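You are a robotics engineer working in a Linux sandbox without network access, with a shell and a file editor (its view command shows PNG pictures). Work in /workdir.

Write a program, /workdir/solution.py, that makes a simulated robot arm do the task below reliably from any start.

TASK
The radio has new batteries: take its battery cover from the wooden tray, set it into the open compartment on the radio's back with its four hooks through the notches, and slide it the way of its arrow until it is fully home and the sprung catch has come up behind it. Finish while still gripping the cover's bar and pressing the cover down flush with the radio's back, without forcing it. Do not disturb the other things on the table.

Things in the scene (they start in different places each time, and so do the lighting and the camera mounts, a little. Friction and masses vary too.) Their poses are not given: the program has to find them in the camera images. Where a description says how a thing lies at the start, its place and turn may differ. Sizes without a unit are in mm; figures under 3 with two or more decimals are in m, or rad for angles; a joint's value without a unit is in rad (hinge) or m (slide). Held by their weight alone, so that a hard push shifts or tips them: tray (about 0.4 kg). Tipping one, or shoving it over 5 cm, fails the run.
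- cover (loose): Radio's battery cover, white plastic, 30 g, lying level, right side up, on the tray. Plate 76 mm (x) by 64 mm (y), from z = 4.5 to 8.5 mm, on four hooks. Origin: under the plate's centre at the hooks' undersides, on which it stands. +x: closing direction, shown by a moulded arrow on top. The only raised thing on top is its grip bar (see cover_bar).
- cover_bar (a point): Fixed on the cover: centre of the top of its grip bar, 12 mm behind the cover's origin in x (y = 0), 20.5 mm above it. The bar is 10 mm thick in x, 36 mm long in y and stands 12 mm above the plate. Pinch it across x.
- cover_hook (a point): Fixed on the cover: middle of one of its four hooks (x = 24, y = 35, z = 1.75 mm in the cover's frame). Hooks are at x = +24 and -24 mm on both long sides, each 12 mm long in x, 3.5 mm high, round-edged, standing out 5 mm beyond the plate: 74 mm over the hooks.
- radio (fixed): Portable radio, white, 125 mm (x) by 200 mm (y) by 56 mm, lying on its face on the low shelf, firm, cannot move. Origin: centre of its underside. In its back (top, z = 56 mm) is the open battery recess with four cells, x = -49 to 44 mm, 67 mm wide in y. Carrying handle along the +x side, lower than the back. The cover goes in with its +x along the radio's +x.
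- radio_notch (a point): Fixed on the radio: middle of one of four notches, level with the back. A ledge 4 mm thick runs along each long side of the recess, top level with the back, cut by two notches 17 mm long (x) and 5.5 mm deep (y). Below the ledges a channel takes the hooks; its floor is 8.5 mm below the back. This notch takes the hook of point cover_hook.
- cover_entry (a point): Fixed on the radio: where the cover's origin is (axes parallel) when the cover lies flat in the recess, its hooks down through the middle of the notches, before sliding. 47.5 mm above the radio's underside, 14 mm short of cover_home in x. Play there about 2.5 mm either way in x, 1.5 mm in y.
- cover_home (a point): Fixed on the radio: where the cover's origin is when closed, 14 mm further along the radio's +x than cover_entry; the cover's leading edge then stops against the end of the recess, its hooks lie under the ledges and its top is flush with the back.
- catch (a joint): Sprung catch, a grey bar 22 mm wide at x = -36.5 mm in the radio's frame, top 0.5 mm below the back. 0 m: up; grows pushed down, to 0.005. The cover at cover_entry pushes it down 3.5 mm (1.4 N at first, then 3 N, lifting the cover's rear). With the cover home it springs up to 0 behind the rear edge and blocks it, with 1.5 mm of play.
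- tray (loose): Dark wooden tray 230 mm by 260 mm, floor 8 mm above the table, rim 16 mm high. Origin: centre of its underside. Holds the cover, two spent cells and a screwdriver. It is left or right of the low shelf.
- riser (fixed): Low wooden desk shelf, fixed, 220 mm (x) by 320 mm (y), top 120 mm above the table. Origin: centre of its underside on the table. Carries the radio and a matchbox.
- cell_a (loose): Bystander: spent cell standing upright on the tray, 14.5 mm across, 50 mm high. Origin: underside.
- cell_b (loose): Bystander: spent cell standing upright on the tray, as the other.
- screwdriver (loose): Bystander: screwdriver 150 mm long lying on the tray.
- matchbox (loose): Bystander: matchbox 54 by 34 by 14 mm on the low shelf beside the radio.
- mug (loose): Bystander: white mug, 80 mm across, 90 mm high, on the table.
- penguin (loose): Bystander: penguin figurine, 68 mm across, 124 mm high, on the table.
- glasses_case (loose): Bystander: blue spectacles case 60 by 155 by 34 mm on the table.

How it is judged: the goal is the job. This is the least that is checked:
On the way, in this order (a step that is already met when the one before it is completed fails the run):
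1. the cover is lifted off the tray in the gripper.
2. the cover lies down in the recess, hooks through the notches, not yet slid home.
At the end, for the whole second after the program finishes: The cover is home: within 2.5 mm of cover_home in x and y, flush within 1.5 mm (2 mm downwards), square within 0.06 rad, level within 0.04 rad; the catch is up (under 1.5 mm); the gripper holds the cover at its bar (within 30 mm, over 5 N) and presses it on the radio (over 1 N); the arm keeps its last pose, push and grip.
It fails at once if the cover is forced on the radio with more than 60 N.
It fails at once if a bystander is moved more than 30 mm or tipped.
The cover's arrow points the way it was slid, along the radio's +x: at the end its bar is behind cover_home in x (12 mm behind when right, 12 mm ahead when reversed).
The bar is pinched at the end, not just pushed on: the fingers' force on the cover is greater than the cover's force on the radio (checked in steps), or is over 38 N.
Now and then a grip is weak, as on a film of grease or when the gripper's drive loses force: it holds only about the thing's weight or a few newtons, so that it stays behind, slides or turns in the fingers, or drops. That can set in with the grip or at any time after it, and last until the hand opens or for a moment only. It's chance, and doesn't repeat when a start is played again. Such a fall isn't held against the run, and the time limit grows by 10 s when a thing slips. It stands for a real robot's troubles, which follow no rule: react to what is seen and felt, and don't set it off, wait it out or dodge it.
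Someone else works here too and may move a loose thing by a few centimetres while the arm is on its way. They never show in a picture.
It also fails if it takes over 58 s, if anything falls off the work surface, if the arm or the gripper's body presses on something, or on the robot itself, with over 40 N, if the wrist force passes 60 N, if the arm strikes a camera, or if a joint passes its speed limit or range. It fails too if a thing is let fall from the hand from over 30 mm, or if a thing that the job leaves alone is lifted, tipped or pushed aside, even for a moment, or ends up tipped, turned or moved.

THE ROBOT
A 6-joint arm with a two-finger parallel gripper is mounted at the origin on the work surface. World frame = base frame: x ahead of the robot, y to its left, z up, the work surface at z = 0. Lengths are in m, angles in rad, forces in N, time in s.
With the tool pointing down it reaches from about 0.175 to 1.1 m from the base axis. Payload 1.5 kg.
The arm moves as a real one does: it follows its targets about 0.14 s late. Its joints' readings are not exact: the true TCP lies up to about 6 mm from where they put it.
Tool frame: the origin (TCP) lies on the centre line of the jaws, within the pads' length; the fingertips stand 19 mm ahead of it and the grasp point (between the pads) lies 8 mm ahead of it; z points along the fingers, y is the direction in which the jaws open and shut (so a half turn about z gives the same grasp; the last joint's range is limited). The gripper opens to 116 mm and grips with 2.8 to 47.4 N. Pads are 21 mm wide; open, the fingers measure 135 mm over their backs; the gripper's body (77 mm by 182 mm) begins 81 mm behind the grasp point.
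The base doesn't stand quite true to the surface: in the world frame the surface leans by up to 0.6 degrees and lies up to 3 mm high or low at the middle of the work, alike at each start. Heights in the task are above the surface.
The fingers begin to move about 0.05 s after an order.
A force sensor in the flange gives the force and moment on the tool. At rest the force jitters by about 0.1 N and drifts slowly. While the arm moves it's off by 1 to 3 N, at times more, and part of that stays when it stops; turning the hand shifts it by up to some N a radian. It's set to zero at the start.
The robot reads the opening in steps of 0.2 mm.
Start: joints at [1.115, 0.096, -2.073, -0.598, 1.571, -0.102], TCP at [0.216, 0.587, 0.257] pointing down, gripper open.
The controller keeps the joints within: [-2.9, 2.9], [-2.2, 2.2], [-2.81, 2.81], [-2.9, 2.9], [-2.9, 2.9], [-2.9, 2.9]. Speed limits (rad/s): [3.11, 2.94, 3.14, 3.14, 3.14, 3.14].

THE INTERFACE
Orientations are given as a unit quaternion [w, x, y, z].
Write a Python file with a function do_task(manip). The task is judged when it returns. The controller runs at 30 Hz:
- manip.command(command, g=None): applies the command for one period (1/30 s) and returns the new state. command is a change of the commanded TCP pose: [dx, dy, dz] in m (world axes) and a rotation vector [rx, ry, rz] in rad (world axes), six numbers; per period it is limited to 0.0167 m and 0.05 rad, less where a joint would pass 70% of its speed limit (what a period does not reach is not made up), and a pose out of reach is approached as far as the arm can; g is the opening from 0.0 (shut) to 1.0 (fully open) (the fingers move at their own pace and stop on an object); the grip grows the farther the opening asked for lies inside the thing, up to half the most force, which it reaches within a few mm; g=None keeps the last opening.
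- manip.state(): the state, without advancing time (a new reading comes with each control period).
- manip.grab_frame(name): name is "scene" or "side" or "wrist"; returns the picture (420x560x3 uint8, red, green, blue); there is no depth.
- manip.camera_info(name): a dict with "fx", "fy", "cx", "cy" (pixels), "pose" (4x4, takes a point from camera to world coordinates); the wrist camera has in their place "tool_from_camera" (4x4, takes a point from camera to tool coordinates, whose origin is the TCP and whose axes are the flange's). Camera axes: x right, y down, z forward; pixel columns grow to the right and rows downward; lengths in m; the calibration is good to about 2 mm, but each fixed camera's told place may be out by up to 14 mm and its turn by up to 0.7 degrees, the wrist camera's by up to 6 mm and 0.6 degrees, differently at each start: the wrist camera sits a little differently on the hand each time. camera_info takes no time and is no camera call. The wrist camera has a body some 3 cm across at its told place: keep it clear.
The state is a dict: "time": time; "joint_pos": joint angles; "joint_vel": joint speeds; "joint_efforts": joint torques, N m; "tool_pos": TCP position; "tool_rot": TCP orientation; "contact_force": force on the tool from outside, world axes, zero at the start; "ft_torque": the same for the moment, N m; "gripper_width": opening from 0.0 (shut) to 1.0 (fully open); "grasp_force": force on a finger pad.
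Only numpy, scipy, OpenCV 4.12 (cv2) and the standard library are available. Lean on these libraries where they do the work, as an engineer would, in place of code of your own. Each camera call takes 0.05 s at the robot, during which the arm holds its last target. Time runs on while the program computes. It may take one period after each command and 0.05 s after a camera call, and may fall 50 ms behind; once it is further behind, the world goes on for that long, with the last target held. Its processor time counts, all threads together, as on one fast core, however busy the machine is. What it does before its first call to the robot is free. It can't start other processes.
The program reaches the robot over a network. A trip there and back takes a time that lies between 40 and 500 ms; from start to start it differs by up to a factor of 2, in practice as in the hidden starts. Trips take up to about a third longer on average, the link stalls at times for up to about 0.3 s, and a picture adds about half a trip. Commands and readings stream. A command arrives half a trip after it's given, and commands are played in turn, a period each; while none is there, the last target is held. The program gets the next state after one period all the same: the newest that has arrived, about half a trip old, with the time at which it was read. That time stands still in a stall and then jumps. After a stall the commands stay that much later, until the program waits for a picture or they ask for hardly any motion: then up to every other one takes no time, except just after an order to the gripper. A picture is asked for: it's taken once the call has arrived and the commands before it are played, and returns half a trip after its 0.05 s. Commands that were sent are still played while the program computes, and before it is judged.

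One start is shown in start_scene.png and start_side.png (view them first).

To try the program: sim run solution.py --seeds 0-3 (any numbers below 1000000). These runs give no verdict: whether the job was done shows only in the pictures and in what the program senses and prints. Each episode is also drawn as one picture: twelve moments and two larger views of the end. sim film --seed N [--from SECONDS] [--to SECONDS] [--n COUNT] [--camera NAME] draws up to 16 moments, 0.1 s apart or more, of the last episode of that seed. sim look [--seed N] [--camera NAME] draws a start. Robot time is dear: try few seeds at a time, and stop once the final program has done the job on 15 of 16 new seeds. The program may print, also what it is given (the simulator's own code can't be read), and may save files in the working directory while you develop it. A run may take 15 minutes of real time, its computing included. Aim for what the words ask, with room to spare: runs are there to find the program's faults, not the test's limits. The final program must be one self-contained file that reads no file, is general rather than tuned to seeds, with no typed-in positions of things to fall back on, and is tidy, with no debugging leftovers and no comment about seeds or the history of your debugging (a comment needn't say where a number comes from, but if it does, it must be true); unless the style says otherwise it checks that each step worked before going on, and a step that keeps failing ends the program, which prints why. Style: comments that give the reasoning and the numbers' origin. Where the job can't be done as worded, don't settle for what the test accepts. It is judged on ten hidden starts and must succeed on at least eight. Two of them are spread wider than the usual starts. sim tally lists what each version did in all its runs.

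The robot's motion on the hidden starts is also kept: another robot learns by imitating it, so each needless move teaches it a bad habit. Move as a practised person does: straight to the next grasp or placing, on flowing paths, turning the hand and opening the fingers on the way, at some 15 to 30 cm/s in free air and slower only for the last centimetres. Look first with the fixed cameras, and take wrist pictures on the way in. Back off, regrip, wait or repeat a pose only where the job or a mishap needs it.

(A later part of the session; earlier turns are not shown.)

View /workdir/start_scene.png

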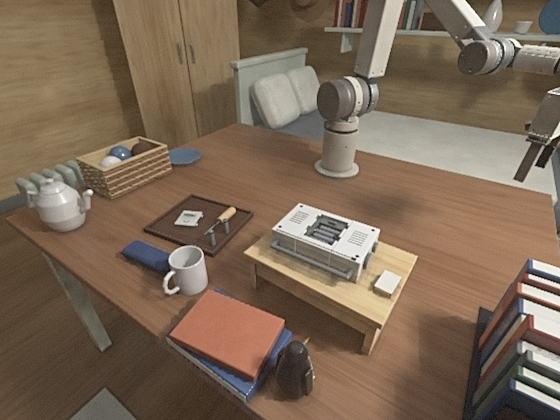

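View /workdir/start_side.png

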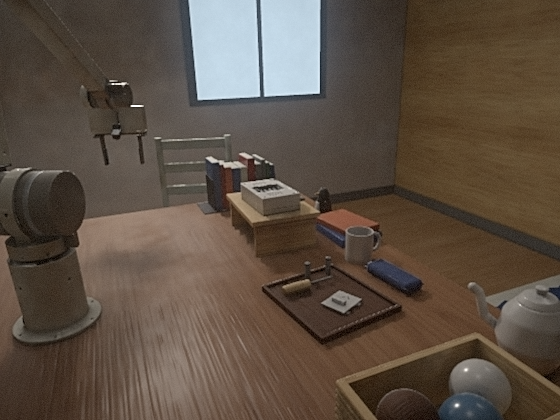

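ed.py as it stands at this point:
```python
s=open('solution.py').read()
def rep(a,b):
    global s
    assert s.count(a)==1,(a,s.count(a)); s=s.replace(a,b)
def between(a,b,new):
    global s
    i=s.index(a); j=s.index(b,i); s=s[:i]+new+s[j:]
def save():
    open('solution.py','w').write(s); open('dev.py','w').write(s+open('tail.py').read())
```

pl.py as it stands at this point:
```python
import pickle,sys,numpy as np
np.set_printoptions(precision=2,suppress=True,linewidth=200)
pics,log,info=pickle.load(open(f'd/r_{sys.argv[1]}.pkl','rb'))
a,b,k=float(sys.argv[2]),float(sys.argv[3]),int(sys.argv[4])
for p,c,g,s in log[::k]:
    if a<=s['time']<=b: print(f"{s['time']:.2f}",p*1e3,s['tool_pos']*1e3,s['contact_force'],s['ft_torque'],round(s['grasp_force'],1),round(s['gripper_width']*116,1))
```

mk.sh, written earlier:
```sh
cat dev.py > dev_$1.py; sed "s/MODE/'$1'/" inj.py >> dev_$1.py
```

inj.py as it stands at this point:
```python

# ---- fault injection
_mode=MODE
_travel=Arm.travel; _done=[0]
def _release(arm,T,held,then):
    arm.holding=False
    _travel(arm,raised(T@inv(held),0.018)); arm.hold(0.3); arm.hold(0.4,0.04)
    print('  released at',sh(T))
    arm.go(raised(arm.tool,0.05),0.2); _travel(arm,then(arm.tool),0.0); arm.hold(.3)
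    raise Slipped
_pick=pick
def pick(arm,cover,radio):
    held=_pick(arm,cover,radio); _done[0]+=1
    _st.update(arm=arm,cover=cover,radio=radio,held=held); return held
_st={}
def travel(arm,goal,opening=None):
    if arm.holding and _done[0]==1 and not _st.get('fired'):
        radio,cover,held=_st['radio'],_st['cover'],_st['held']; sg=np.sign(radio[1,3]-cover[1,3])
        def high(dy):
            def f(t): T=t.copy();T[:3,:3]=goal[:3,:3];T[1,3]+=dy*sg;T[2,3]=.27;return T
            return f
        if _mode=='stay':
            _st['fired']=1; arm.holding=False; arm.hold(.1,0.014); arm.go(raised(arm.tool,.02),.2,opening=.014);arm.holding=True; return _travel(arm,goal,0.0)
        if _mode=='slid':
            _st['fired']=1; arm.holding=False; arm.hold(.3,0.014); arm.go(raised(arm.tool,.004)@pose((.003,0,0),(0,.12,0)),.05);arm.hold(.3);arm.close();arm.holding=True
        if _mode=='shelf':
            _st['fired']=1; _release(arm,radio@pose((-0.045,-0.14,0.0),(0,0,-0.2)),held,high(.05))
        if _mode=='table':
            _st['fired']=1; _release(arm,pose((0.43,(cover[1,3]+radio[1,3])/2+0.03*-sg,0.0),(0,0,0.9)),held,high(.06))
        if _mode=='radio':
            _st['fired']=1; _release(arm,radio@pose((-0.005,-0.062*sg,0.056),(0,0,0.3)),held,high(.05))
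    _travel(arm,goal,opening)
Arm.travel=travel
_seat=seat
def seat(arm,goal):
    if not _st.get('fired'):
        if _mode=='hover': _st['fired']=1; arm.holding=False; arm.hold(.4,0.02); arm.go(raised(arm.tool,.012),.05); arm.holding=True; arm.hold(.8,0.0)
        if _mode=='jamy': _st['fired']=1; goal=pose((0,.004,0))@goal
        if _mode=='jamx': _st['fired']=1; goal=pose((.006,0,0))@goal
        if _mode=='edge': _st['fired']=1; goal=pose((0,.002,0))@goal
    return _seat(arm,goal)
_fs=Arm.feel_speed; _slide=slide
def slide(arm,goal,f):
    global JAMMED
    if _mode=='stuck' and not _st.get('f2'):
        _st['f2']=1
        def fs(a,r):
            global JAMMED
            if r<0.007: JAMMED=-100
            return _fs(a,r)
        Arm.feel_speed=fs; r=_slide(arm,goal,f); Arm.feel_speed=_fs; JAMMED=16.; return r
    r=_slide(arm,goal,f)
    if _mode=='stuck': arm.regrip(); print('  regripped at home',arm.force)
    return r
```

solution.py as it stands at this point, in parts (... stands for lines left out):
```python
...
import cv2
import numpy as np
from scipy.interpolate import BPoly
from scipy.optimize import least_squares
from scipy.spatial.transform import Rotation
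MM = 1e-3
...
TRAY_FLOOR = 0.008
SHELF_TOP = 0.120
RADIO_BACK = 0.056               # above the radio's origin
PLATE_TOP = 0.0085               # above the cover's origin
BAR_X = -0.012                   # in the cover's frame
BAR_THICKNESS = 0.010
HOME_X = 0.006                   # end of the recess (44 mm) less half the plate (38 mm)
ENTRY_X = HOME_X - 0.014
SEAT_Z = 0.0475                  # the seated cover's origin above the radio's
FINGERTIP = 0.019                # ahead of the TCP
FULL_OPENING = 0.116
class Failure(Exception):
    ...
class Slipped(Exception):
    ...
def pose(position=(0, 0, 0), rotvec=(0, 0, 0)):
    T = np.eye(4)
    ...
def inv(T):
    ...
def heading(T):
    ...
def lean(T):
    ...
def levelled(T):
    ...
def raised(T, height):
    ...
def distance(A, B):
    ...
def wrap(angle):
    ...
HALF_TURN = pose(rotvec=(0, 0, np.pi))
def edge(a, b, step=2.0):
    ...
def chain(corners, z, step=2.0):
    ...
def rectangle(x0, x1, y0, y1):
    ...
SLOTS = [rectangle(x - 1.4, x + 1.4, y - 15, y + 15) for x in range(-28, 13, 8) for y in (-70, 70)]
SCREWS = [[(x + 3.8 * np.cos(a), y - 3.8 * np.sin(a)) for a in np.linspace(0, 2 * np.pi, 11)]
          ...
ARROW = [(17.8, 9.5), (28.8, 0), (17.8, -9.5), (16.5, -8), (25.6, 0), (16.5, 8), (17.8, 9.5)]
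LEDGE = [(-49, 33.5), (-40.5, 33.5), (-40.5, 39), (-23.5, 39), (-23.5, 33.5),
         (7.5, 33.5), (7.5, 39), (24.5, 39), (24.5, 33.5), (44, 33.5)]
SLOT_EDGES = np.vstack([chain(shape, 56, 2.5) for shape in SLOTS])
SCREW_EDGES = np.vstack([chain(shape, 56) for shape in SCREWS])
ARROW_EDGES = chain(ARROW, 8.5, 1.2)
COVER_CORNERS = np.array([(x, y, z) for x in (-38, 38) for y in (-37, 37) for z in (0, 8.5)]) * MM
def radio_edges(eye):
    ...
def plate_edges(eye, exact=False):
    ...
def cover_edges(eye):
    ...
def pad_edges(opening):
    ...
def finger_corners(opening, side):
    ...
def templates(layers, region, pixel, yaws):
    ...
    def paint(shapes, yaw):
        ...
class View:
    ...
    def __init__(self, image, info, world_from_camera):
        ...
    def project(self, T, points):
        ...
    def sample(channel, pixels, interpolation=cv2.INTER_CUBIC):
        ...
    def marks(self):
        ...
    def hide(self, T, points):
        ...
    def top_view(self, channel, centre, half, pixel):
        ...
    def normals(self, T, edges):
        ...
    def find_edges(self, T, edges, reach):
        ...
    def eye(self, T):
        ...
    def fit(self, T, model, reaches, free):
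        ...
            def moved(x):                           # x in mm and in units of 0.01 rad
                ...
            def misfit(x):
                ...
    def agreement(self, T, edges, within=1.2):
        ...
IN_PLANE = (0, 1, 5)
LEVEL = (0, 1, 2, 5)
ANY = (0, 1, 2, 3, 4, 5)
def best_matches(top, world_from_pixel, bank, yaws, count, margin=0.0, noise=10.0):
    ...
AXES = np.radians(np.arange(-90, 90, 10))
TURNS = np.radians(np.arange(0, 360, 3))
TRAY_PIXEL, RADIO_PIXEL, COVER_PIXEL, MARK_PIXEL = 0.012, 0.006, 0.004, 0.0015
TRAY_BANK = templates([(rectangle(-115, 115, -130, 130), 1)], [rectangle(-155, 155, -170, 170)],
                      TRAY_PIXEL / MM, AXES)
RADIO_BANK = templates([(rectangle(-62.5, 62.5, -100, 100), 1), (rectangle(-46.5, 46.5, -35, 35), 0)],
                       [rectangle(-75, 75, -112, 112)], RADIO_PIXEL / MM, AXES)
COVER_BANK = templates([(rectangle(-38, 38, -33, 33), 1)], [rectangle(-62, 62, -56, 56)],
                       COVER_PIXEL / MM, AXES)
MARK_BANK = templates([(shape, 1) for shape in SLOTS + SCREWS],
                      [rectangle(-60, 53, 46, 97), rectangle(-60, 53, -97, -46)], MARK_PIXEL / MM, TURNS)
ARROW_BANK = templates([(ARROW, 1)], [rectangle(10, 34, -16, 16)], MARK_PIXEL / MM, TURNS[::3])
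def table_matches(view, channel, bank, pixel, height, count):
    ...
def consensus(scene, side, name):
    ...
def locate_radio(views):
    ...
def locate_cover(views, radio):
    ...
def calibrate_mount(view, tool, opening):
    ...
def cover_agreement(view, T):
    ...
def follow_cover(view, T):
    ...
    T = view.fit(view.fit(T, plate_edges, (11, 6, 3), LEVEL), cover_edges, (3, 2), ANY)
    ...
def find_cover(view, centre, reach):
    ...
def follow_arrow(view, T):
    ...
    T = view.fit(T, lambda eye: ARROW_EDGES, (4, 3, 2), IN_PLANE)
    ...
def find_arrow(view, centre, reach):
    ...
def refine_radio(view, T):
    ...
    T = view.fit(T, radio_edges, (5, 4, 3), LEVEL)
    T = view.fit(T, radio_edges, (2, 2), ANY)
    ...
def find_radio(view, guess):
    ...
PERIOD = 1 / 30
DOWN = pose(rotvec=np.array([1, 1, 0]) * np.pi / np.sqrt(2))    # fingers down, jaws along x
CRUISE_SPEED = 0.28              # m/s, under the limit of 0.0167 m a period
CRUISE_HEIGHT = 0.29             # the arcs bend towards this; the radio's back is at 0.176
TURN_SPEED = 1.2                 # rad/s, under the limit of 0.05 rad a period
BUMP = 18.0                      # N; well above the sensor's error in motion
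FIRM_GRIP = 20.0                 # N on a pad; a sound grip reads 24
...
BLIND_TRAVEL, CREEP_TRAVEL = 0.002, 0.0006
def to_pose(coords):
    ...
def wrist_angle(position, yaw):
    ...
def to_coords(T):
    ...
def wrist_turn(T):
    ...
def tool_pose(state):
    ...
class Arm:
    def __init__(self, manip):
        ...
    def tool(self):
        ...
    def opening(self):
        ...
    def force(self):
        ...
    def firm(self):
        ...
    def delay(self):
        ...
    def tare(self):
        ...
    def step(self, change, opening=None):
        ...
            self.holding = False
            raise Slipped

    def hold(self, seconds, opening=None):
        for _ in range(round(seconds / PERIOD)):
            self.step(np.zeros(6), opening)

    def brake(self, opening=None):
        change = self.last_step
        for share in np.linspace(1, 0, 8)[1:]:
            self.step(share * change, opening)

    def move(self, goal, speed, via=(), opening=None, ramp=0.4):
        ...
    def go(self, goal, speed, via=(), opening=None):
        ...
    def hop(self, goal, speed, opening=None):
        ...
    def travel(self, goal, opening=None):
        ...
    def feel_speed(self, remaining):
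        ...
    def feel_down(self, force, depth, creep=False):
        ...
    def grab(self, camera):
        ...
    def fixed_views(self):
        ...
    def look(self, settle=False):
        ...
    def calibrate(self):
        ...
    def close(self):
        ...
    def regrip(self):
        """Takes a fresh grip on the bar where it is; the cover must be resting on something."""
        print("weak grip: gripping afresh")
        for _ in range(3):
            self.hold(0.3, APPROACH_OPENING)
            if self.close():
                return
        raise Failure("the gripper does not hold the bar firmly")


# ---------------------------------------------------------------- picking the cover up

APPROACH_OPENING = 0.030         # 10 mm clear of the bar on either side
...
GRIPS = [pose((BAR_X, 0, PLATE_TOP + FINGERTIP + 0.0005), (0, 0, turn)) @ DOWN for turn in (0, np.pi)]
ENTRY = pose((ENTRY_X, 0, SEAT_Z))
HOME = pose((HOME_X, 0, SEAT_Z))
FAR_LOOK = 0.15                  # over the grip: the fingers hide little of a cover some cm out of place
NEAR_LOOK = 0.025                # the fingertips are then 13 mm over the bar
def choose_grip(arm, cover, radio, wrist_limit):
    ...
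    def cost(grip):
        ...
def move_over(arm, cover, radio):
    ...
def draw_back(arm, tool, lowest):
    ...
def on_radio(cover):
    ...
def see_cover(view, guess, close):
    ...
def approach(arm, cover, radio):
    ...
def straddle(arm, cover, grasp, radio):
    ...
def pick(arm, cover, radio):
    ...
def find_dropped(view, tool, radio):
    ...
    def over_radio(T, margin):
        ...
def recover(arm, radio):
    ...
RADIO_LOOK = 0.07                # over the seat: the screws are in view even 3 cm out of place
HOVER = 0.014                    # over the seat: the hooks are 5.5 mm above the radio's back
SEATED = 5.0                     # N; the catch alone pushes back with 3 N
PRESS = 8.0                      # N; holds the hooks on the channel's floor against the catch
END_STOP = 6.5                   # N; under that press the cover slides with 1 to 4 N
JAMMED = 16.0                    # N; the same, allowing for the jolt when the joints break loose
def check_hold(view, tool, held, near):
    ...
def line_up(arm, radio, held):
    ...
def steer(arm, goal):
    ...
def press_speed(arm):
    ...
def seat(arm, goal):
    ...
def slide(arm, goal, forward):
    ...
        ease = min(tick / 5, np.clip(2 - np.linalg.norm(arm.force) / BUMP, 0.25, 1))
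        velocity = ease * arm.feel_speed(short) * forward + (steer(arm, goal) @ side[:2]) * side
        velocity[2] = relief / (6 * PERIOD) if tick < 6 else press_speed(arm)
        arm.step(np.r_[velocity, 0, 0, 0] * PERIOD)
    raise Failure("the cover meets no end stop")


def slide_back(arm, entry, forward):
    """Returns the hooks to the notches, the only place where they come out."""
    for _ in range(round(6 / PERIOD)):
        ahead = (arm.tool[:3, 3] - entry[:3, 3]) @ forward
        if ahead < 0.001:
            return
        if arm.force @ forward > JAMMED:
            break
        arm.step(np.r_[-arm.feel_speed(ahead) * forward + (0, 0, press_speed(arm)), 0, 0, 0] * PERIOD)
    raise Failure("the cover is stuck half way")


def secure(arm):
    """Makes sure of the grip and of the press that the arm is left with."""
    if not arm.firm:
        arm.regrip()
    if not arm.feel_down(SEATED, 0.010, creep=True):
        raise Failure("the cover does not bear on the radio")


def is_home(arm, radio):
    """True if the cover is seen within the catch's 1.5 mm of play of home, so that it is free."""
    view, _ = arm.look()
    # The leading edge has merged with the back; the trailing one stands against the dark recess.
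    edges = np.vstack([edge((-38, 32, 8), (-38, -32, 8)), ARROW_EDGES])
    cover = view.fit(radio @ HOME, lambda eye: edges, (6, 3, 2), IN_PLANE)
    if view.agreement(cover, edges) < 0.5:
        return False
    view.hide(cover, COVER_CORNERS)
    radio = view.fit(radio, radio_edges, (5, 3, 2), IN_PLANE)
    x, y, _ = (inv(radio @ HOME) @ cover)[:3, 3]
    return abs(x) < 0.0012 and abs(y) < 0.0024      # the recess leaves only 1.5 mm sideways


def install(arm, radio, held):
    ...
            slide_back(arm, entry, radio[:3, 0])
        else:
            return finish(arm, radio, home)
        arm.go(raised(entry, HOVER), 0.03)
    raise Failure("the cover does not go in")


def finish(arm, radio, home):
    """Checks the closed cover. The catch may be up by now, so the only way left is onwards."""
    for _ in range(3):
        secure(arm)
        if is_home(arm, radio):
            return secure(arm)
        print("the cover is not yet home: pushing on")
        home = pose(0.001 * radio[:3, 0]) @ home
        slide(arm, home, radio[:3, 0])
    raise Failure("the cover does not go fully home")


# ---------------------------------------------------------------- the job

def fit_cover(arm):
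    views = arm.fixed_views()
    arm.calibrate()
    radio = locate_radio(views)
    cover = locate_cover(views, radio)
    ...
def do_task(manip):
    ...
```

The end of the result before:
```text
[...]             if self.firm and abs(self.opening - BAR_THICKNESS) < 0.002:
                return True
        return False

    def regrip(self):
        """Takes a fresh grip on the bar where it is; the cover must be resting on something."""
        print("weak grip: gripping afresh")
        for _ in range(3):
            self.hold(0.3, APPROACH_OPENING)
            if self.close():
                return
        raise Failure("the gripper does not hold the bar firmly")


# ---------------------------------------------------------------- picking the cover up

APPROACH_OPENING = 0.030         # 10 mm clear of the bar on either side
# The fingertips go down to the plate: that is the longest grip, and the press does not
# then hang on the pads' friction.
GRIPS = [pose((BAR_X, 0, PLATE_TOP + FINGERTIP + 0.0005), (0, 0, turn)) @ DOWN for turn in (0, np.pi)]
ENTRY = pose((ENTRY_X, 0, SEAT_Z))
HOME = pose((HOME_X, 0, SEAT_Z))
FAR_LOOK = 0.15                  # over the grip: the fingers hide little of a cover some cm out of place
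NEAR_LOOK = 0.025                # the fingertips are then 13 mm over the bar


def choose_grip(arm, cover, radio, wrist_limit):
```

```bash
cd /workdir; python3 - <<'E'
from ed import *
rep('''        print("weak grip: gripping afresh")
        for _ in range(3):
''','''        print("weak grip: gripping afresh")
        # A pushing arm would lurch on when let go, and the closing fingers would wedge it back.
        # So the target first returns to the arm, and a little further to unload the bar.
        self.hold(self.delay)
        push = self.force * (1, 1, 0)
        back = self.tool[:3, 3] - self.target[:3] + 0.001 * push / max(np.linalg.norm(push), 5.0)
        for _ in range(8):
            self.step(np.r_[back / 8, 0, 0, 0])
        self.hold(0.15)
        for _ in range(3):
''')
between("def slide(arm","def slide_back",'''def secure(arm):
    """Makes sure of a firm grip and of the press."""
    if not arm.firm:
        arm.regrip()
    if not arm.feel_down(SEATED, 0.010, creep=True):
        raise Failure("the cover does not bear on the radio")


def slide(arm, goal, forward, end_stop=END_STOP):
    """Slides the pressed cover on until it is stopped; returns how far short of goal that is."""
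    side = np.cross((0, 0, 1), forward)
    tick = 0
    for _ in range(round(12 / PERIOD)):
        if not arm.firm:
            secure(arm)
            tick = 0
        if tick == 0:
            # Joint friction has left the target deep in the floor and lets go once the joints
            # move. In steady sliding the target rides just above the reading.
            relief = max(arm.tool[2, 3] + 0.0004 - arm.target[2], 0)
        short = (goal[:3, 3] - arm.tool[:3, 3]) @ forward
        if -arm.force @ forward > (end_stop if short < 0.001 else JAMMED):
            return short
        if short < -0.004:
            break
        # A joint that sticks while the others move wedges the cover: ease off until it follows.
        ease = min(tick / 5, np.clip(2 - np.linalg.norm(arm.force) / BUMP, 0.25, 1))
        velocity = ease * arm.feel_speed(short) * forward + (steer(arm, goal) @ side[:2]) * side
        velocity[2] = relief / (6 * PERIOD) if tick < 6 else press_speed(arm)
        arm.step(np.r_[velocity, 0, 0, 0] * PERIOD)
        tick += 1
    raise Failure("the cover meets no end stop")


''')
i=ed_s=None
import ed
k=ed.s.index('def secure(arm):\n    """Makes sure of the grip and of the press that'); j=ed.s.index("def is_home"); ed.s=ed.s[:k]+ed.s[j:]
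between("def finish","# ---------------------------------------------------------------- the job",'''def finish(arm, radio, home):
    """Checks the closed cover. The catch may be up by now, so the only way left is onwards."""
    for _ in range(3):
        closed = is_home(arm, radio)
        if closed and arm.firm:
            return secure(arm)
        if not closed:
            print("the cover is not yet home: pushing on")
        slide(arm, home, radio[:3, 0], END_STOP if closed else JAMMED)
    raise Failure("the cover is not home with a firm grip on it")


''')
save()
s=open('inj.py').read(); s=s[:s.index("_fs=Arm.feel_speed")]
s+='''
_firm=Arm.firm.fget; _rg=Arm.regrip; _home=is_home; _fs=Arm.feel_speed
Arm.firm=property(lambda a:_firm(a) and not _st.get('weak'))
def rg(a):
    _st['weak']=0; n=len(_R[0].log); _rg(a); a.hold(.3); print('  regrip maxF',max(np.linalg.norm(l[3]['contact_force']) for l in _R[0].log[n:]).round(0),a.force)
Arm.regrip=rg
def is_home(a,r):
    if _mode=='endweak' and not _st.get('f3'): _st['f3']=_st['weak']=1
    return _home(a,r)
def fs(a,r):
    if _mode=='midweak' and not _st.get('f3') and sys._getframe(1).f_code.co_name=='slide' and r<0.002: _st['f3']=_st['weak']=1
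    return _fs(a,r)
Arm.feel_speed=fs
'''
open('inj.py','w').write(s)
E
sh mk.sh endweak; sh mk.sh midweak; sim run dev_endweak.py --seeds 5-6 | grep -v see_cover;  sim run dev_midweak.py --seeds 11 | grep -v see_cover
```

```text
seed 5: ran (24.97 s, 0.62 s of it while the program computed)
  peaks (forces smoothed over 0.04 s; joint_speed as a share of its limit): {'wrist_N': 20.97, 'joint_speed': 0.29}
  printed:
      [6.2] pick maxF 1 off [-0.53 -0.21  1.51] F [-0.14 -0.36 -0.52] grip 24 q6 -0.95 delay 0.29
      [11.0] line_up maxF 1 [ 405.71 -360.64  120.73] [ 0.    0.   -6.36] coarse err 6 res [ 1.52 -0.77 18.41]
      [13.3] seat maxF 6 True [0.48 0.16 1.68] F [-0.49  1.95  5.2 ]
      [16.8] slide maxF 20 -0.32 [ 0.29 -0.28  1.38] F [-6.83  2.18 11.64]
      [17.0] is_home maxF 0 True F [-9.48  3.73 14.4 ] grip 24
    weak grip: gripping afresh
      regrip maxF 19.0 [-0.22  0.1  -0.86]
      [22.6] slide maxF 19 -0.38 [0.45 0.68 0.64] F [-7.59 -1.01  5.32]
      [22.9] is_home maxF 0 True F [-13.63   4.39  14.54] grip 24
    the cover is home
      after [-14.17   4.57  15.12]
    ID 994497
seed 6: stopped at 22.48 s: the force at the wrist passed 60 N (22.48 s, 0.88 s of it while the program computed)
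  peaks (forces smoothed over 0.04 s; joint_speed as a share of its limit): {'wrist_N': 60.82, 'joint_speed': 0.3}
  printed:
      [8.6] pick maxF 3 off [-1.03 -0.17  0.86] F [-0.28 -0.32  0.37] grip 24 q6 -2.13 delay 0.36
      [13.0] line_up maxF 2 [409.9  235.03 123.27] [  0.     0.   -14.56] coarse err 8 res [ 0.61  1.27 14.68]
      [16.6] seat maxF 5 True [ 0.01  0.04 -0.7 ] F [-0.96 -0.7   5.23]
      [21.0] slide maxF 20 -0.62 [ 0.46 -0.68 -0.96] F [-7.01 -0.65 13.42]
      [21.4] is_home maxF 0 True F [-12.81  -2.44  18.47] grip 24
    weak grip: gripping afresh
seed 5 drawn, picture: /workdir/pics/film_54_5.png
seed 6 drawn, picture: /workdir/pics/film_54_6.png
2 run
seed 11: stopped at 19.86 s: the force at the wrist passed 60 N (19.86 s, 0.73 s of it while the program computed)
  peaks (forces smoothed over 0.04 s; joint_speed as a share of its limit): {'wrist_N': 61.1, 'joint_speed': 0.33}
  printed:
      [8.6] pick maxF 7 off [ 1.6  -0.04  0.83] F [ 0.11 -0.32  2.6 ] grip 24 q6 0.41 delay 0.32
      [13.3] line_up maxF 4 [387.43 268.07 122.07] [ 0.   0.  -6.7] coarse err 14 res [ 0.91  2.19 16.62]
      [16.1] seat maxF 6 True [0.23 0.11 0.49] F [-1.2  -1.35  5.57]
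    weak grip: gripping afresh
seed 11 drawn, picture: /workdir/pics/film_55_11.png
1 run
```

```bash
cd /workdir; python3 pl.py 994497 17 22.7 3; cat >> inj.py <<'E'
_step=Arm.step
def step(a,c,o=None):
    _step(a,c,o)
    if _st.get('f3'):
        _st['k']=_st.get('k',0)+1; s=a.state
        if _st['k']%2==0 and _st['k']<75: print(f"{s['time']:.2f}",o,a.target[:3]*1e3,s['tool_pos']*1e3,a.force,round(s['grasp_force']),round(a.opening*1e3,1),flush=True)
Arm.step=step
E
sh mk.sh endweak; sim run dev_endweak.py --seeds 6 | grep -v see_cover
```

```text
17.06 [ 404.06 -359.63  200.39] [ 400.34 -359.76  199.1 ] [-10.4    3.2   15.21] [0.62 2.18 0.  ] 23.7 9.7
17.15 [ 404.06 -359.63  200.39] [ 400.34 -359.75  199.09] [-10.14   3.03  15.15] [ 0.63  2.19 -0.  ] 23.7 9.7
17.25 [ 404.06 -359.63  200.39] [ 400.35 -359.76  199.1 ] [-10.51   3.09  15.48] [0.65 2.19 0.01] 23.7 9.7
17.35 [ 402.9  -359.57  200.06] [ 400.34 -359.74  199.08] [-10.56   3.16  14.97] [0.64 2.18 0.01] 23.7 9.7
17.45 [ 401.15 -359.48  199.57] [ 400.34 -359.75  199.08] [-10.51   3.13  15.1 ] [ 0.63  2.19 -0.  ] 23.7 9.7
17.55 [ 399.41 -359.39  199.09] [ 400.35 -359.75  199.09] [-10.57   3.26  15.36] [0.64 2.18 0.  ] 23.7 9.7
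17.66 [ 399.41 -359.39  199.09] [ 400.35 -359.76  199.1 ] [-10.49   3.19  15.25] [0.64 2.18 0.01] 23.7 9.7
17.76 [ 399.41 -359.39  199.09] [ 400.35 -359.75  199.1 ] [-10.34   2.91  14.69] [ 0.62  2.18 -0.05] 23.7 9.7
17.85 [ 399.41 -359.39  199.09] [ 400.34 -359.75  199.09] [-10.37   2.92  15.24] [ 0.59  2.17 -0.06] 23.7 9.7
17.95 [ 399.41 -359.39  199.09] [ 400.26 -359.27  198.62] [-0.24 -0.58 -0.38] [-0.03  0.04  0.  ] 0.0 16.9
18.05 [ 399.41 -359.39  199.09] [ 400.15 -359.11  198.43] [-0.1  -0.28  0.18] [-0.05  0.03  0.03] 0.0 27.5
18.15 [ 399.41 -359.39  199.09] [ 399.97 -358.79  198.16] [-0.63 -0.78  0.18] [-0.05  0.02  0.  ] 0.0 29.7
18.25 [ 399.41 -359.39  199.09] [ 399.77 -358.54  197.94] [-0.42 -0.71 -0.25] [-0.07  0.03  0.03] 0.0 22.9
18.35 [ 399.41 -359.39  199.09] [ 399.75 -358.49  198.46] [-0.02 -0.18  0.45] [-0.04 -0.01  0.01] 0.0 10.4
18.46 [ 399.41 -359.39  199.09] [ 399.74 -358.47  199.09] [-0.23 -0.42 -0.19] [-0.06  0.03 -0.  ] 23.7 9.7
18.55 [ 399.41 -359.39  199.09] [ 399.74 -358.48  199.39] [-0.24 -0.29 -0.39] [-0.05  0.03  0.02] 23.7 9.7
18.65 [ 399.41 -359.39  199.09] [ 399.72 -358.44  199.49] [-0.33 -0.68 -0.27] [-0.05  0.04  0.  ] 23.7 9.7
18.75 [ 399.41 -359.39  198.95] [ 399.7  -358.42  199.51] [-0.37 -0.65 -0.9 ] [-0.06  0.02  0.  ] 23.7 9.7
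18.85 [ 399.41 -359.39  198.74] [ 399.69 -358.42  199.52] [-0.41 -0.54 -0.68] [-0.06  0.02  0.02] 23.7 9.7
18.95 [ 399.41 -359.39  198.53] [ 399.63 -358.48  199.51] [-0.5  -0.13 -0.75] [-0.    0.02  0.02] 23.7 9.7
19.05 [ 399.41 -359.39  198.33] [ 399.39 -358.75  199.51] [-0.47 -0.38 -0.89] [-0.01  0.05  0.01] 23.7 9.7
19.15 [ 399.41 -359.39  198.12] [ 399.29 -358.84  199.5 ] [-0.53 -0.25 -0.68] [-0.01  0.04  0.01] 23.7 9.7
19.25 [ 399.41 -359.39  197.91] [ 399.28 -358.86  199.51] [-0.47 -0.36 -0.74] [-0.01  0.04  0.01] 23.7 9.7
19.35 [ 399.41 -359.39  197.71] [ 399.28 -358.87  199.52] [-0.14 -0.3  -0.63] [-0.01  0.04 -0.  ] 23.7 9.7
19.45 [ 399.41 -359.39  197.5 ] [ 399.29 -358.85  199.5 ] [-0.41 -0.1  -0.51] [-0.    0.02  0.  ] 23.7 9.7
19.55 [ 399.41 -359.39  197.29] [ 399.3  -358.85  199.51] [-0.33 -0.53 -0.62] [0.   0.03 0.02] 23.7 9.7
19.65 [ 399.41 -359.39  197.09] [ 399.29 -358.86  199.52] [-0.61 -0.15 -0.9 ] [-0.    0.06  0.02] 23.7 9.7
19.75 [ 399.41 -359.39  196.88] [ 399.4  -359.    199.55] [-0.59  0.02 -2.03] [0.1  0.16 0.01] 23.7 9.7
19.85 [ 399.41 -359.39  196.67] [ 399.89 -359.15  199.32] [-0.68  2.28  0.2 ] [ 0.54  0.09 -0.04] 23.7 9.7
19.96 [ 399.41 -359.39  196.46] [ 399.98 -359.16  198.68] [-0.35  1.96  0.27] [ 0.53 -0.07 -0.01] 23.7 9.7
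20.06 [ 399.41 -359.39  196.26] [ 400.03 -359.21  198.36] [-2.87  5.59  7.72] [ 1.31  0.58 -0.03] 23.7 9.7
20.15 [ 399.46 -359.31  197.51] [ 400.05 -359.22  198.35] [-3.7   6.83  9.65] [ 1.59  0.74 -0.04] 23.7 9.7
20.26 [ 399.63 -359.21  198.76] [ 400.08 -359.23  198.33] [-4.4   7.83 10.72] [ 1.81  0.84 -0.05] 23.7 9.7
20.35 [ 399.85 -359.12  198.79] [ 400.08 -359.23  198.32] [-4.1   7.87 10.85] [ 1.8   0.85 -0.05] 23.7 9.7
20.45 [ 400.07 -359.02  198.83] [ 400.08 -359.23  198.31] [-4.12  8.08 10.91] [ 1.81  0.84 -0.06] 23.7 9.7
20.55 [ 400.29 -358.92  198.87] [ 400.08 -359.24  198.33] [-4.19  7.95 10.78] [ 1.79  0.84 -0.05] 23.7 9.7
20.65 [ 400.51 -358.82  198.9 ] [ 400.08 -359.23  198.32] [-3.85  7.91 10.88] [ 1.8   0.84 -0.06] 23.7 9.7
20.75 [ 400.73 -358.72  198.94] [ 400.08 -359.23  198.31] [-3.99  7.7  10.66] [ 1.81  0.83 -0.05] 23.7 9.7
20.85 [ 400.95 -358.63  198.97] [ 400.08 -359.24  198.33] [-3.99  7.86 10.88] [ 1.81  0.83 -0.05] 23.7 9.7
20.95 [ 401.17 -358.53  199.01] [ 400.09 -359.23  198.32] [-3.95  7.93 10.75] [ 1.79  0.85 -0.07] 23.7 9.7
21.05 [ 401.39 -358.43  199.04] [ 400.08 -359.24  198.33] [-4.23  7.94 11.  ] [ 1.81  0.84 -0.06] 23.7 9.7
21.15 [ 401.61 -358.33  199.08] [ 400.08 -359.23  198.32] [-4.04  7.75 10.92] [ 1.78  0.83 -0.03] 23.7 9.7
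21.25 [ 401.83 -358.24  199.12] [ 400.08 -359.22  198.32] [-3.89  7.76 10.74] [ 1.79  0.82 -0.04] 23.7 9.7
21.35 [ 402.04 -358.15  199.15] [ 400.09 -359.23  198.33] [-3.83  7.92 10.35] [ 1.76  0.76 -0.  ] 23.7 9.7
21.46 [ 402.26 -358.05  199.18] [ 400.08 -359.23  198.32] [-3.56  7.9  10.7 ] [ 1.77  0.76 -0.01] 23.7 9.7
21.56 [ 402.48 -357.96  199.21] [ 400.09 -359.23  198.32] [-3.71  7.95 10.66] [1.76 0.74 0.01] 23.7 9.7
21.65 [ 402.7  -357.86  199.25] [ 400.09 -359.23  198.32] [-3.56  7.77 10.44] [1.76 0.73 0.  ] 23.7 9.7
21.76 [ 402.92 -357.76  199.28] [ 400.09 -359.24  198.34] [-3.57  7.9  10.4 ] [1.75 0.73 0.02] 23.7 9.7
21.85 [ 403.14 -357.67  199.31] [ 400.09 -359.22  198.32] [-3.47  7.95 10.55] [1.76 0.72 0.02] 23.7 9.7
21.95 [ 403.36 -357.58  199.34] [ 400.14 -359.2   198.34] [-3.8   4.18  8.72] [1.03 0.82 0.03] 23.7 9.7
22.05 [ 403.56 -357.57  199.33] [ 400.21 -359.18  198.37] [-2.63  0.91  7.06] [0.29 0.63 0.03] 23.7 9.7
22.15 [ 403.77 -357.61  199.31] [ 400.26 -359.16  198.38] [-2.06 -0.85  6.27] [-0.12  0.45  0.03] 23.7 9.7
22.25 [ 403.97 -357.68  199.27] [ 400.32 -359.1   198.39] [-1.52 -1.74  5.2 ] [-0.24  0.34  0.02] 23.7 9.7
22.35 [ 404.17 -357.75  199.23] [ 400.35 -359.04  198.38] [-1.35 -2.    4.95] [-0.34  0.32  0.04] 23.7 9.7
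22.45 [ 404.37 -357.85  199.19] [ 400.42 -358.88  198.38] [-4.57 -2.96  5.89] [-0.54  0.95  0.02] 23.7 9.7
22.55 [ 404.56 -357.98  199.16] [ 400.45 -358.8   198.39] [-6.05 -3.49  6.36] [-0.61  1.22  0.01] 23.7 9.7
22.65 [ 404.75 -358.11  199.13] [ 400.47 -358.79  198.38] [-7.96 -1.73  5.54] [-0.24  1.64  0.02] 23.7 9.7
seed 6: stopped at 22.30 s: the force at the wrist passed 60 N (22.3 s, 0.68 s of it while the program computed)
  peaks (forces smoothed over 0.04 s; joint_speed as a share of its limit): {'wrist_N': 60.74, 'joint_speed': 0.3}
  printed:
      [8.6] pick maxF 3 off [-0.99 -0.17  0.87] F [-0.27 -0.01  0.51] grip 24 q6 -2.13 delay 0.37
      [12.8] line_up maxF 2 [409.95 235.   123.34] [  0.     0.   -14.59] coarse err 8 res [ 0.64  1.27 14.62]
      [16.5] seat maxF 6 True [ 0.02 -0.02 -0.79] F [-1.23 -0.71  5.48]
      [20.8] slide maxF 20 -0.56 [ 0.39 -0.72 -1.02] F [-7.1  -1.05 13.49]
      [21.2] is_home maxF 0 True F [-12.87  -2.64  18.31] grip 24
    weak grip: gripping afresh
    21.23 None [408.45 237.03 200.95] [405.   236.74 198.64] [-12.91  -2.58  18.6 ] 24 9.7
    21.30 None [408.45 237.03 200.95] [404.98 236.74 198.62] [-12.89  -2.4   18.38] 24 9.7
    21.37 None [408.45 237.03 200.95] [405.   236.75 198.64] [-13.32  -2.45  18.33] 24 9.7
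    21.43 None [408.45 237.03 200.95] [405.   236.74 198.64] [-13.14  -2.35  18.27] 24 9.7
    21.50 None [408.45 237.03 200.95] [404.99 236.74 198.63] [-13.21  -2.43  18.5 ] 24 9.7
    21.56 None [407.89 236.97 200.66] [404.99 236.75 198.63] [-12.99  -2.69  18.3 ] 24 9.7
    21.63 None [406.78 236.85 200.08] [404.99 236.74 198.64] [-12.92  -2.54  18.09] 24 9.7
    21.70 None [405.67 236.73 199.5 ] [405.   236.75 198.65] [-13.25  -2.52  18.49] 24 9.7
    21.77 None [404.56 236.61 198.93] [404.99 236.73 198.63] [-13.16  -2.35  18.39] 24 9.7
    21.82 None [404.01 236.56 198.64] [405.   236.74 198.64] [-12.7   -2.46  18.1 ] 24 9.7
    21.90 None [404.01 236.56 198.64] [404.99 236.75 198.65] [-13.01  -2.31  18.5 ] 24 9.7
    21.97 0.03 [404.01 236.56 198.64] [405.   236.74 198.64] [-13.21  -2.59  18.33] 24 9.7
    22.03 0.03 [404.01 236.56 198.64] [404.99 236.75 198.64] [-12.81  -2.54  18.25] 24 9.7
    22.10 0.03 [404.01 236.56 198.64] [405.   236.74 198.65] [-13.02  -2.45  18.3 ] 24 9.7
    22.17 0.03 [404.01 236.56 198.64] [405.   236.75 198.64] [-13.12  -2.36  18.42] 24 9.7
seed 6 drawn, picture: /workdir/pics/film_56_6.png
1 run
```

```bash
cd /workdir; python3 - <<'E'
from ed import *
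between('''        # A pushing arm would lurch on''','''        raise Failure("the gripper does not hold''','''        # A fingertip that presses on the blocked cover sticks to it, and the fingers' drive then
        # wedges the arm with all its force. So the pads only just let go until the tips are clear.
        self.hold(self.delay)
        start = self.tool[:3, 3]
        push = self.force * (1, 1, 0)
        clear = start + (0, 0, 0.002) + 0.001 * push / max(np.linalg.norm(push), 5.0)
        self.shift(np.r_[clear[:2], max(self.target[2], clear[2])], BAR_THICKNESS + 0.001)
        while self.tool[2, 3] < start[2] + 0.0005 and self.target[2] < start[2] + 0.010:
            self.step(np.r_[0, 0, BLIND_TRAVEL / self.delay * PERIOD, 0, 0, 0])
        self.shift(clear)
        for _ in range(3):
            self.hold(0.25, 2 * BAR_THICKNESS)
            if self.close():
                return
''')
rep('''    def brake(self''','''    def shift(self, position, opening=None):
        """Moves the target by a few mm."""
        change = np.r_[position - self.target[:3], 0, 0, 0]
        for _ in range(8):
            self.step(change / 8, opening)

    def brake(self''')
save()
E
sed -i "s/_st\['k'\]%2==0 and _st\['k'\]<75/_st['k']%4==0 and _st['k']<130/" inj.py; sh mk.sh endweak; sh mk.sh midweak; sim run dev_endweak.py --seeds 6 | grep -v see_cover;  sim run dev_midweak.py --seeds 11 | grep -v see_cover
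```

```text
seed 6: ran (29.62 s, 0.73 s of it while the program computed)
  peaks (forces smoothed over 0.04 s; joint_speed as a share of its limit): {'wrist_N': 22.68, 'joint_speed': 0.3}
  printed:
      [8.6] pick maxF 3 off [-0.94 -0.17  0.9 ] F [-0.22 -0.06  0.49] grip 24 q6 -2.13 delay 0.36
      [12.8] line_up maxF 2 [409.79 234.92 122.74] [  0.     0.   -14.49] coarse err 8 res [ 0.52  1.31 14.96]
      [16.2] seat maxF 5 True [ 0.18  0.   -0.16] F [-0.11 -0.25  5.37]
      [20.9] slide maxF 20 -0.75 [ 0.62 -0.58 -0.4 ] F [-7.08 -0.4  13.51]
      [21.3] is_home maxF 0 True F [-13.27  -2.42  18.67] grip 24
    weak grip: gripping afresh
    21.43 None [409.31 235.95 201.21] [405.02 236.73 198.68] [-13.26  -2.37  18.71] 24 9.7
    21.56 None [409.31 235.95 201.21] [405.02 236.74 198.68] [-13.4   -2.7   18.77] 24 9.7
    21.68 0.011 [408.65 236.02 201.21] [405.01 236.74 198.68] [-13.18  -2.3   18.7 ] 24 9.7
    21.82 0.011 [406.01 236.33 201.21] [405.02 236.73 198.68] [-13.43  -2.62  18.67] 24 9.7
    21.96 None [404.03 236.56 201.39] [405.06 236.54 198.54] [0.42 0.4  1.19] 0 10.6
    22.08 None [404.03 236.56 202.12] [404.97 236.5  198.48] [-0.39  1.63  3.17] 1 10.9
    22.23 None [404.03 236.56 202.84] [404.31 235.79 198.72] [-0.   -0.1   0.28] 0 10.9
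    22.36 None [404.03 236.56 202.57] [404.1  235.69 200.54] [-0.3  -0.12  0.44] 0 10.9
    22.48 None [404.03 236.56 201.31] [403.85 235.55 201.7 ] [ 0.04  0.07 -0.  ] 0 10.9
    22.62 0.02 [404.03 236.56 200.67] [403.72 235.51 202.31] [ 0.25 -0.02  0.17] 0 10.9
    22.75 0.02 [404.03 236.56 200.67] [403.7  235.52 202.29] [ 0.18 -0.2   0.04] 0 10.9
    22.89 0.0 [404.03 236.56 200.67] [403.38 236.08 202.29] [0.03 0.12 0.21] 0 17.3
    23.02 0.0 [404.03 236.56 200.67] [403.83 236.67 202.67] [-0.21 -0.1   0.33] 0 19.8
    23.16 0.0 [404.03 236.56 200.67] [403.89 236.83 201.96] [ 0.03 -0.04  0.47] 0 12.8
    23.29 None [404.03 236.56 200.67] [404.15 236.95 201.77] [-1.17 -0.82  4.44] 24 9.7
    23.42 None [404.03 236.56 200.67] [404.3  237.01 201.79] [-1.   -0.85  2.95] 24 9.7
      regrip maxF 24.0 [-1.2  -0.82  3.78]
    23.56 None [404.03 236.56 200.57] [404.45 237.07 201.77] [-1.08 -0.91  3.96] 24 9.7
    23.69 None [404.03 236.56 200.35] [404.49 237.08 201.78] [-1.35 -0.95  4.01] 24 9.7
    23.82 None [404.03 236.56 200.13] [404.5  237.11 201.77] [-1.55 -1.09  5.57] 24 9.7
    23.96 None [404.09 236.53 201.49] [404.62 237.14 201.76] [-1.53 -0.89  4.95] 24 9.7
    24.09 None [404.28 236.45 202.16] [404.79 237.21 201.74] [-1.98 -1.63  6.69] 24 9.7
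    24.22 None [404.48 236.36 202.14] [404.82 237.23 201.76] [-1.18 -1.23  4.56] 24 9.7
    24.36 None [404.69 236.28 202.05] [404.92 237.27 201.86] [ 0.06 -0.46  0.26] 24 9.7
    24.48 None [404.89 236.21 201.94] [404.82 237.23 201.85] [ 0.53 -0.47  0.49] 24 9.7
    24.62 None [405.1  236.15 201.84] [404.73 237.19 201.83] [ 0.37 -0.32  0.56] 24 9.7
    24.76 None [405.31 236.09 201.73] [404.72 237.19 201.84] [ 0.43 -0.17  0.66] 24 9.7
    24.88 None [405.52 236.04 201.62] [404.67 237.17 201.99] [ 0.29 -0.47 -0.08] 24 9.7
    25.02 None [405.73 235.98 201.5 ] [404.71 237.18 202.23] [ 0.19 -0.32 -0.1 ] 24 9.7
    25.16 None [405.94 235.92 201.39] [404.71 237.17 202.23] [ 0.18 -0.16  0.04] 24 9.7
    25.29 None [406.15 235.87 201.27] [404.86 237.25 202.4 ] [ 0.07 -0.01  0.22] 24 9.7
    25.42 None [406.36 235.79 201.16] [405.16 237.33 202.69] [-5.46  1.87  1.07] 24 9.7
      [25.4] slide maxF 24 -0.75 [0.78 0.03 3.52] F [-6.89  3.11  1.41]
      [25.8] is_home maxF 0 True F [-9.03  3.65  2.  ] grip 24
    25.92 None [406.41 235.77 200.97] [405.19 237.28 202.65] [-8.81  3.45  1.84] 24 9.7
    the cover is home
      after [-14.68  -0.6   12.44]
    ID 2379
seed 6 drawn, picture: /workdir/pics/film_57_6.png
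1 run
seed 11: ran (26.06 s, 0.71 s of it while the program computed)
  peaks (forces smoothed over 0.04 s; joint_speed as a share of its limit): {'wrist_N': 35.26, 'joint_speed': 0.33}
  printed:
      [8.5] pick maxF 8 off [ 1.76 -0.03  0.79] F [-0.18 -0.52  3.17] grip 24 q6 0.41 delay 0.32
      [13.2] line_up maxF 4 [387.46 268.02 121.93] [ 0.    0.   -6.72] coarse err 14 res [ 0.83  2.48 16.9 ]
      [16.0] seat maxF 6 True [0.25 0.08 0.7 ] F [-1.   -1.22  5.33]
    weak grip: gripping afresh
    18.80 None [382.93 270.33 199.85] [380.35 269.72 198.6 ] [-1.57 -0.86  9.3 ] 25 9.7
    18.93 None [382.93 270.33 199.85] [380.75 269.75 198.55] [-3.41 -1.09 11.17] 26 9.7
    19.06 0.011 [382.57 270.23 199.94] [380.88 269.77 198.55] [-3.03 -0.93 10.77] 26 9.7
    19.20 0.011 [381.15 269.86 200.29] [380.89 269.77 198.55] [-3.52 -1.17 11.27] 26 9.7
    19.32 None [380.08 269.58 200.76] [380.87 269.79 198.54] [-3.5   0.14 10.48] 6 10.8
    19.46 None [380.08 269.58 201.6 ] [380.87 269.8  198.55] [-2.89  0.5  10.22] 6 10.9
    19.60 None [380.08 269.58 202.44] [380.75 269.66 198.68] [0.26 0.34 1.69] 3 10.9
    19.73 None [380.08 269.58 203.28] [379.76 269.13 199.19] [ 0.66 -0.55 -0.13] 1 10.9
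    19.87 None [380.08 269.58 201.91] [379.33 268.92 200.69] [ 0.35 -0.34  0.03] 0 10.9
    20.00 None [380.08 269.58 200.55] [379.16 268.81 201.73] [ 0.75 -0.56 -0.54] 0 10.9
    20.13 0.02 [380.08 269.58 200.55] [379.16 268.82 201.77] [ 1.28 -0.69 -0.4 ] 0 10.9
    20.26 0.02 [380.08 269.58 200.55] [379.17 268.78 201.76] [ 0.43 -0.44  0.43] 0 14.7
    20.40 0.0 [380.08 269.58 200.55] [379.73 269.07 202.18] [ 0.22 -0.88  0.64] 0 19.7
    20.53 0.0 [380.08 269.58 200.55] [379.93 269.1  201.56] [ 0.12 -0.66  0.48] 0 15.6
    20.67 None [380.08 269.58 200.55] [380.49 269.2  201.43] [ 0.02 -0.48  0.35] 24 9.7
    20.80 None [380.08 269.58 200.55] [380.59 269.25 201.35] [-0.41 -0.64  1.7 ] 24 9.7
      regrip maxF 12.0 [-0.65 -0.87  1.66]
    20.93 None [380.08 269.58 200.49] [380.64 269.27 201.34] [-0.59 -0.97  2.09] 24 9.7
    21.07 None [380.08 269.58 200.23] [380.57 269.48 201.36] [-0.19 -0.83  1.59] 24 9.7
    21.20 None [380.08 269.58 199.98] [380.49 269.74 201.37] [ 1.28 -1.26  1.54] 24 9.7
    21.33 None [380.08 269.58 199.73] [380.61 269.95 201.34] [ 0.26 -1.11  2.49] 24 9.7
    21.47 None [380.08 269.58 199.48] [380.73 270.07 201.3 ] [-1.06 -1.29  4.44] 24 9.7
    21.60 None [380.1  269.58 200.13] [380.9  270.18 201.27] [-1.98 -1.79  6.16] 24 9.7
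    21.73 None [380.27 269.55 201.69] [381.08 270.28 201.27] [-2.36 -1.61  7.52] 24 9.7
    21.87 None [380.52 269.51 201.68] [381.09 270.28 201.25] [-2.02 -1.62  7.22] 24 9.7
    22.00 None [380.77 269.48 201.65] [381.19 270.35 201.34] [-1.07 -0.48  2.46] 24 9.7
    22.13 None [381.02 269.46 201.55] [381.14 270.32 201.36] [0.11 0.02 1.94] 24 9.7
    22.27 None [381.27 269.45 201.45] [381.01 270.26 201.36] [0.21 0.07 1.38] 24 9.7
    22.40 None [381.53 269.46 201.34] [380.94 270.27 201.34] [ 0.44 -0.51  1.62] 24 9.7
    22.53 None [381.78 269.44 201.23] [380.92 270.31 201.36] [ 0.2  -0.62  1.11] 24 9.7
    22.67 None [382.03 269.43 201.11] [380.89 270.38 201.38] [-0.16 -0.37  0.59] 24 9.7
    22.80 None [382.28 269.41 200.98] [381.03 270.46 201.54] [ 0.13 -0.44  0.24] 24 9.7
    22.93 None [382.53 269.38 200.85] [381.29 270.59 201.82] [ 0.16 -0.39  0.28] 24 9.7
      [23.7] slide maxF 15 -0.85 [ 0.76 -0.88  3.04] F [-10.97  -1.67  10.05]
      [23.9] is_home maxF 0 True F [-24.33  -7.09  22.54] grip 24
    the cover is home
      after [-25.24  -7.76  23.95]
    ID 484625
seed 11 drawn, picture: /workdir/pics/film_58_11.png
1 run
```

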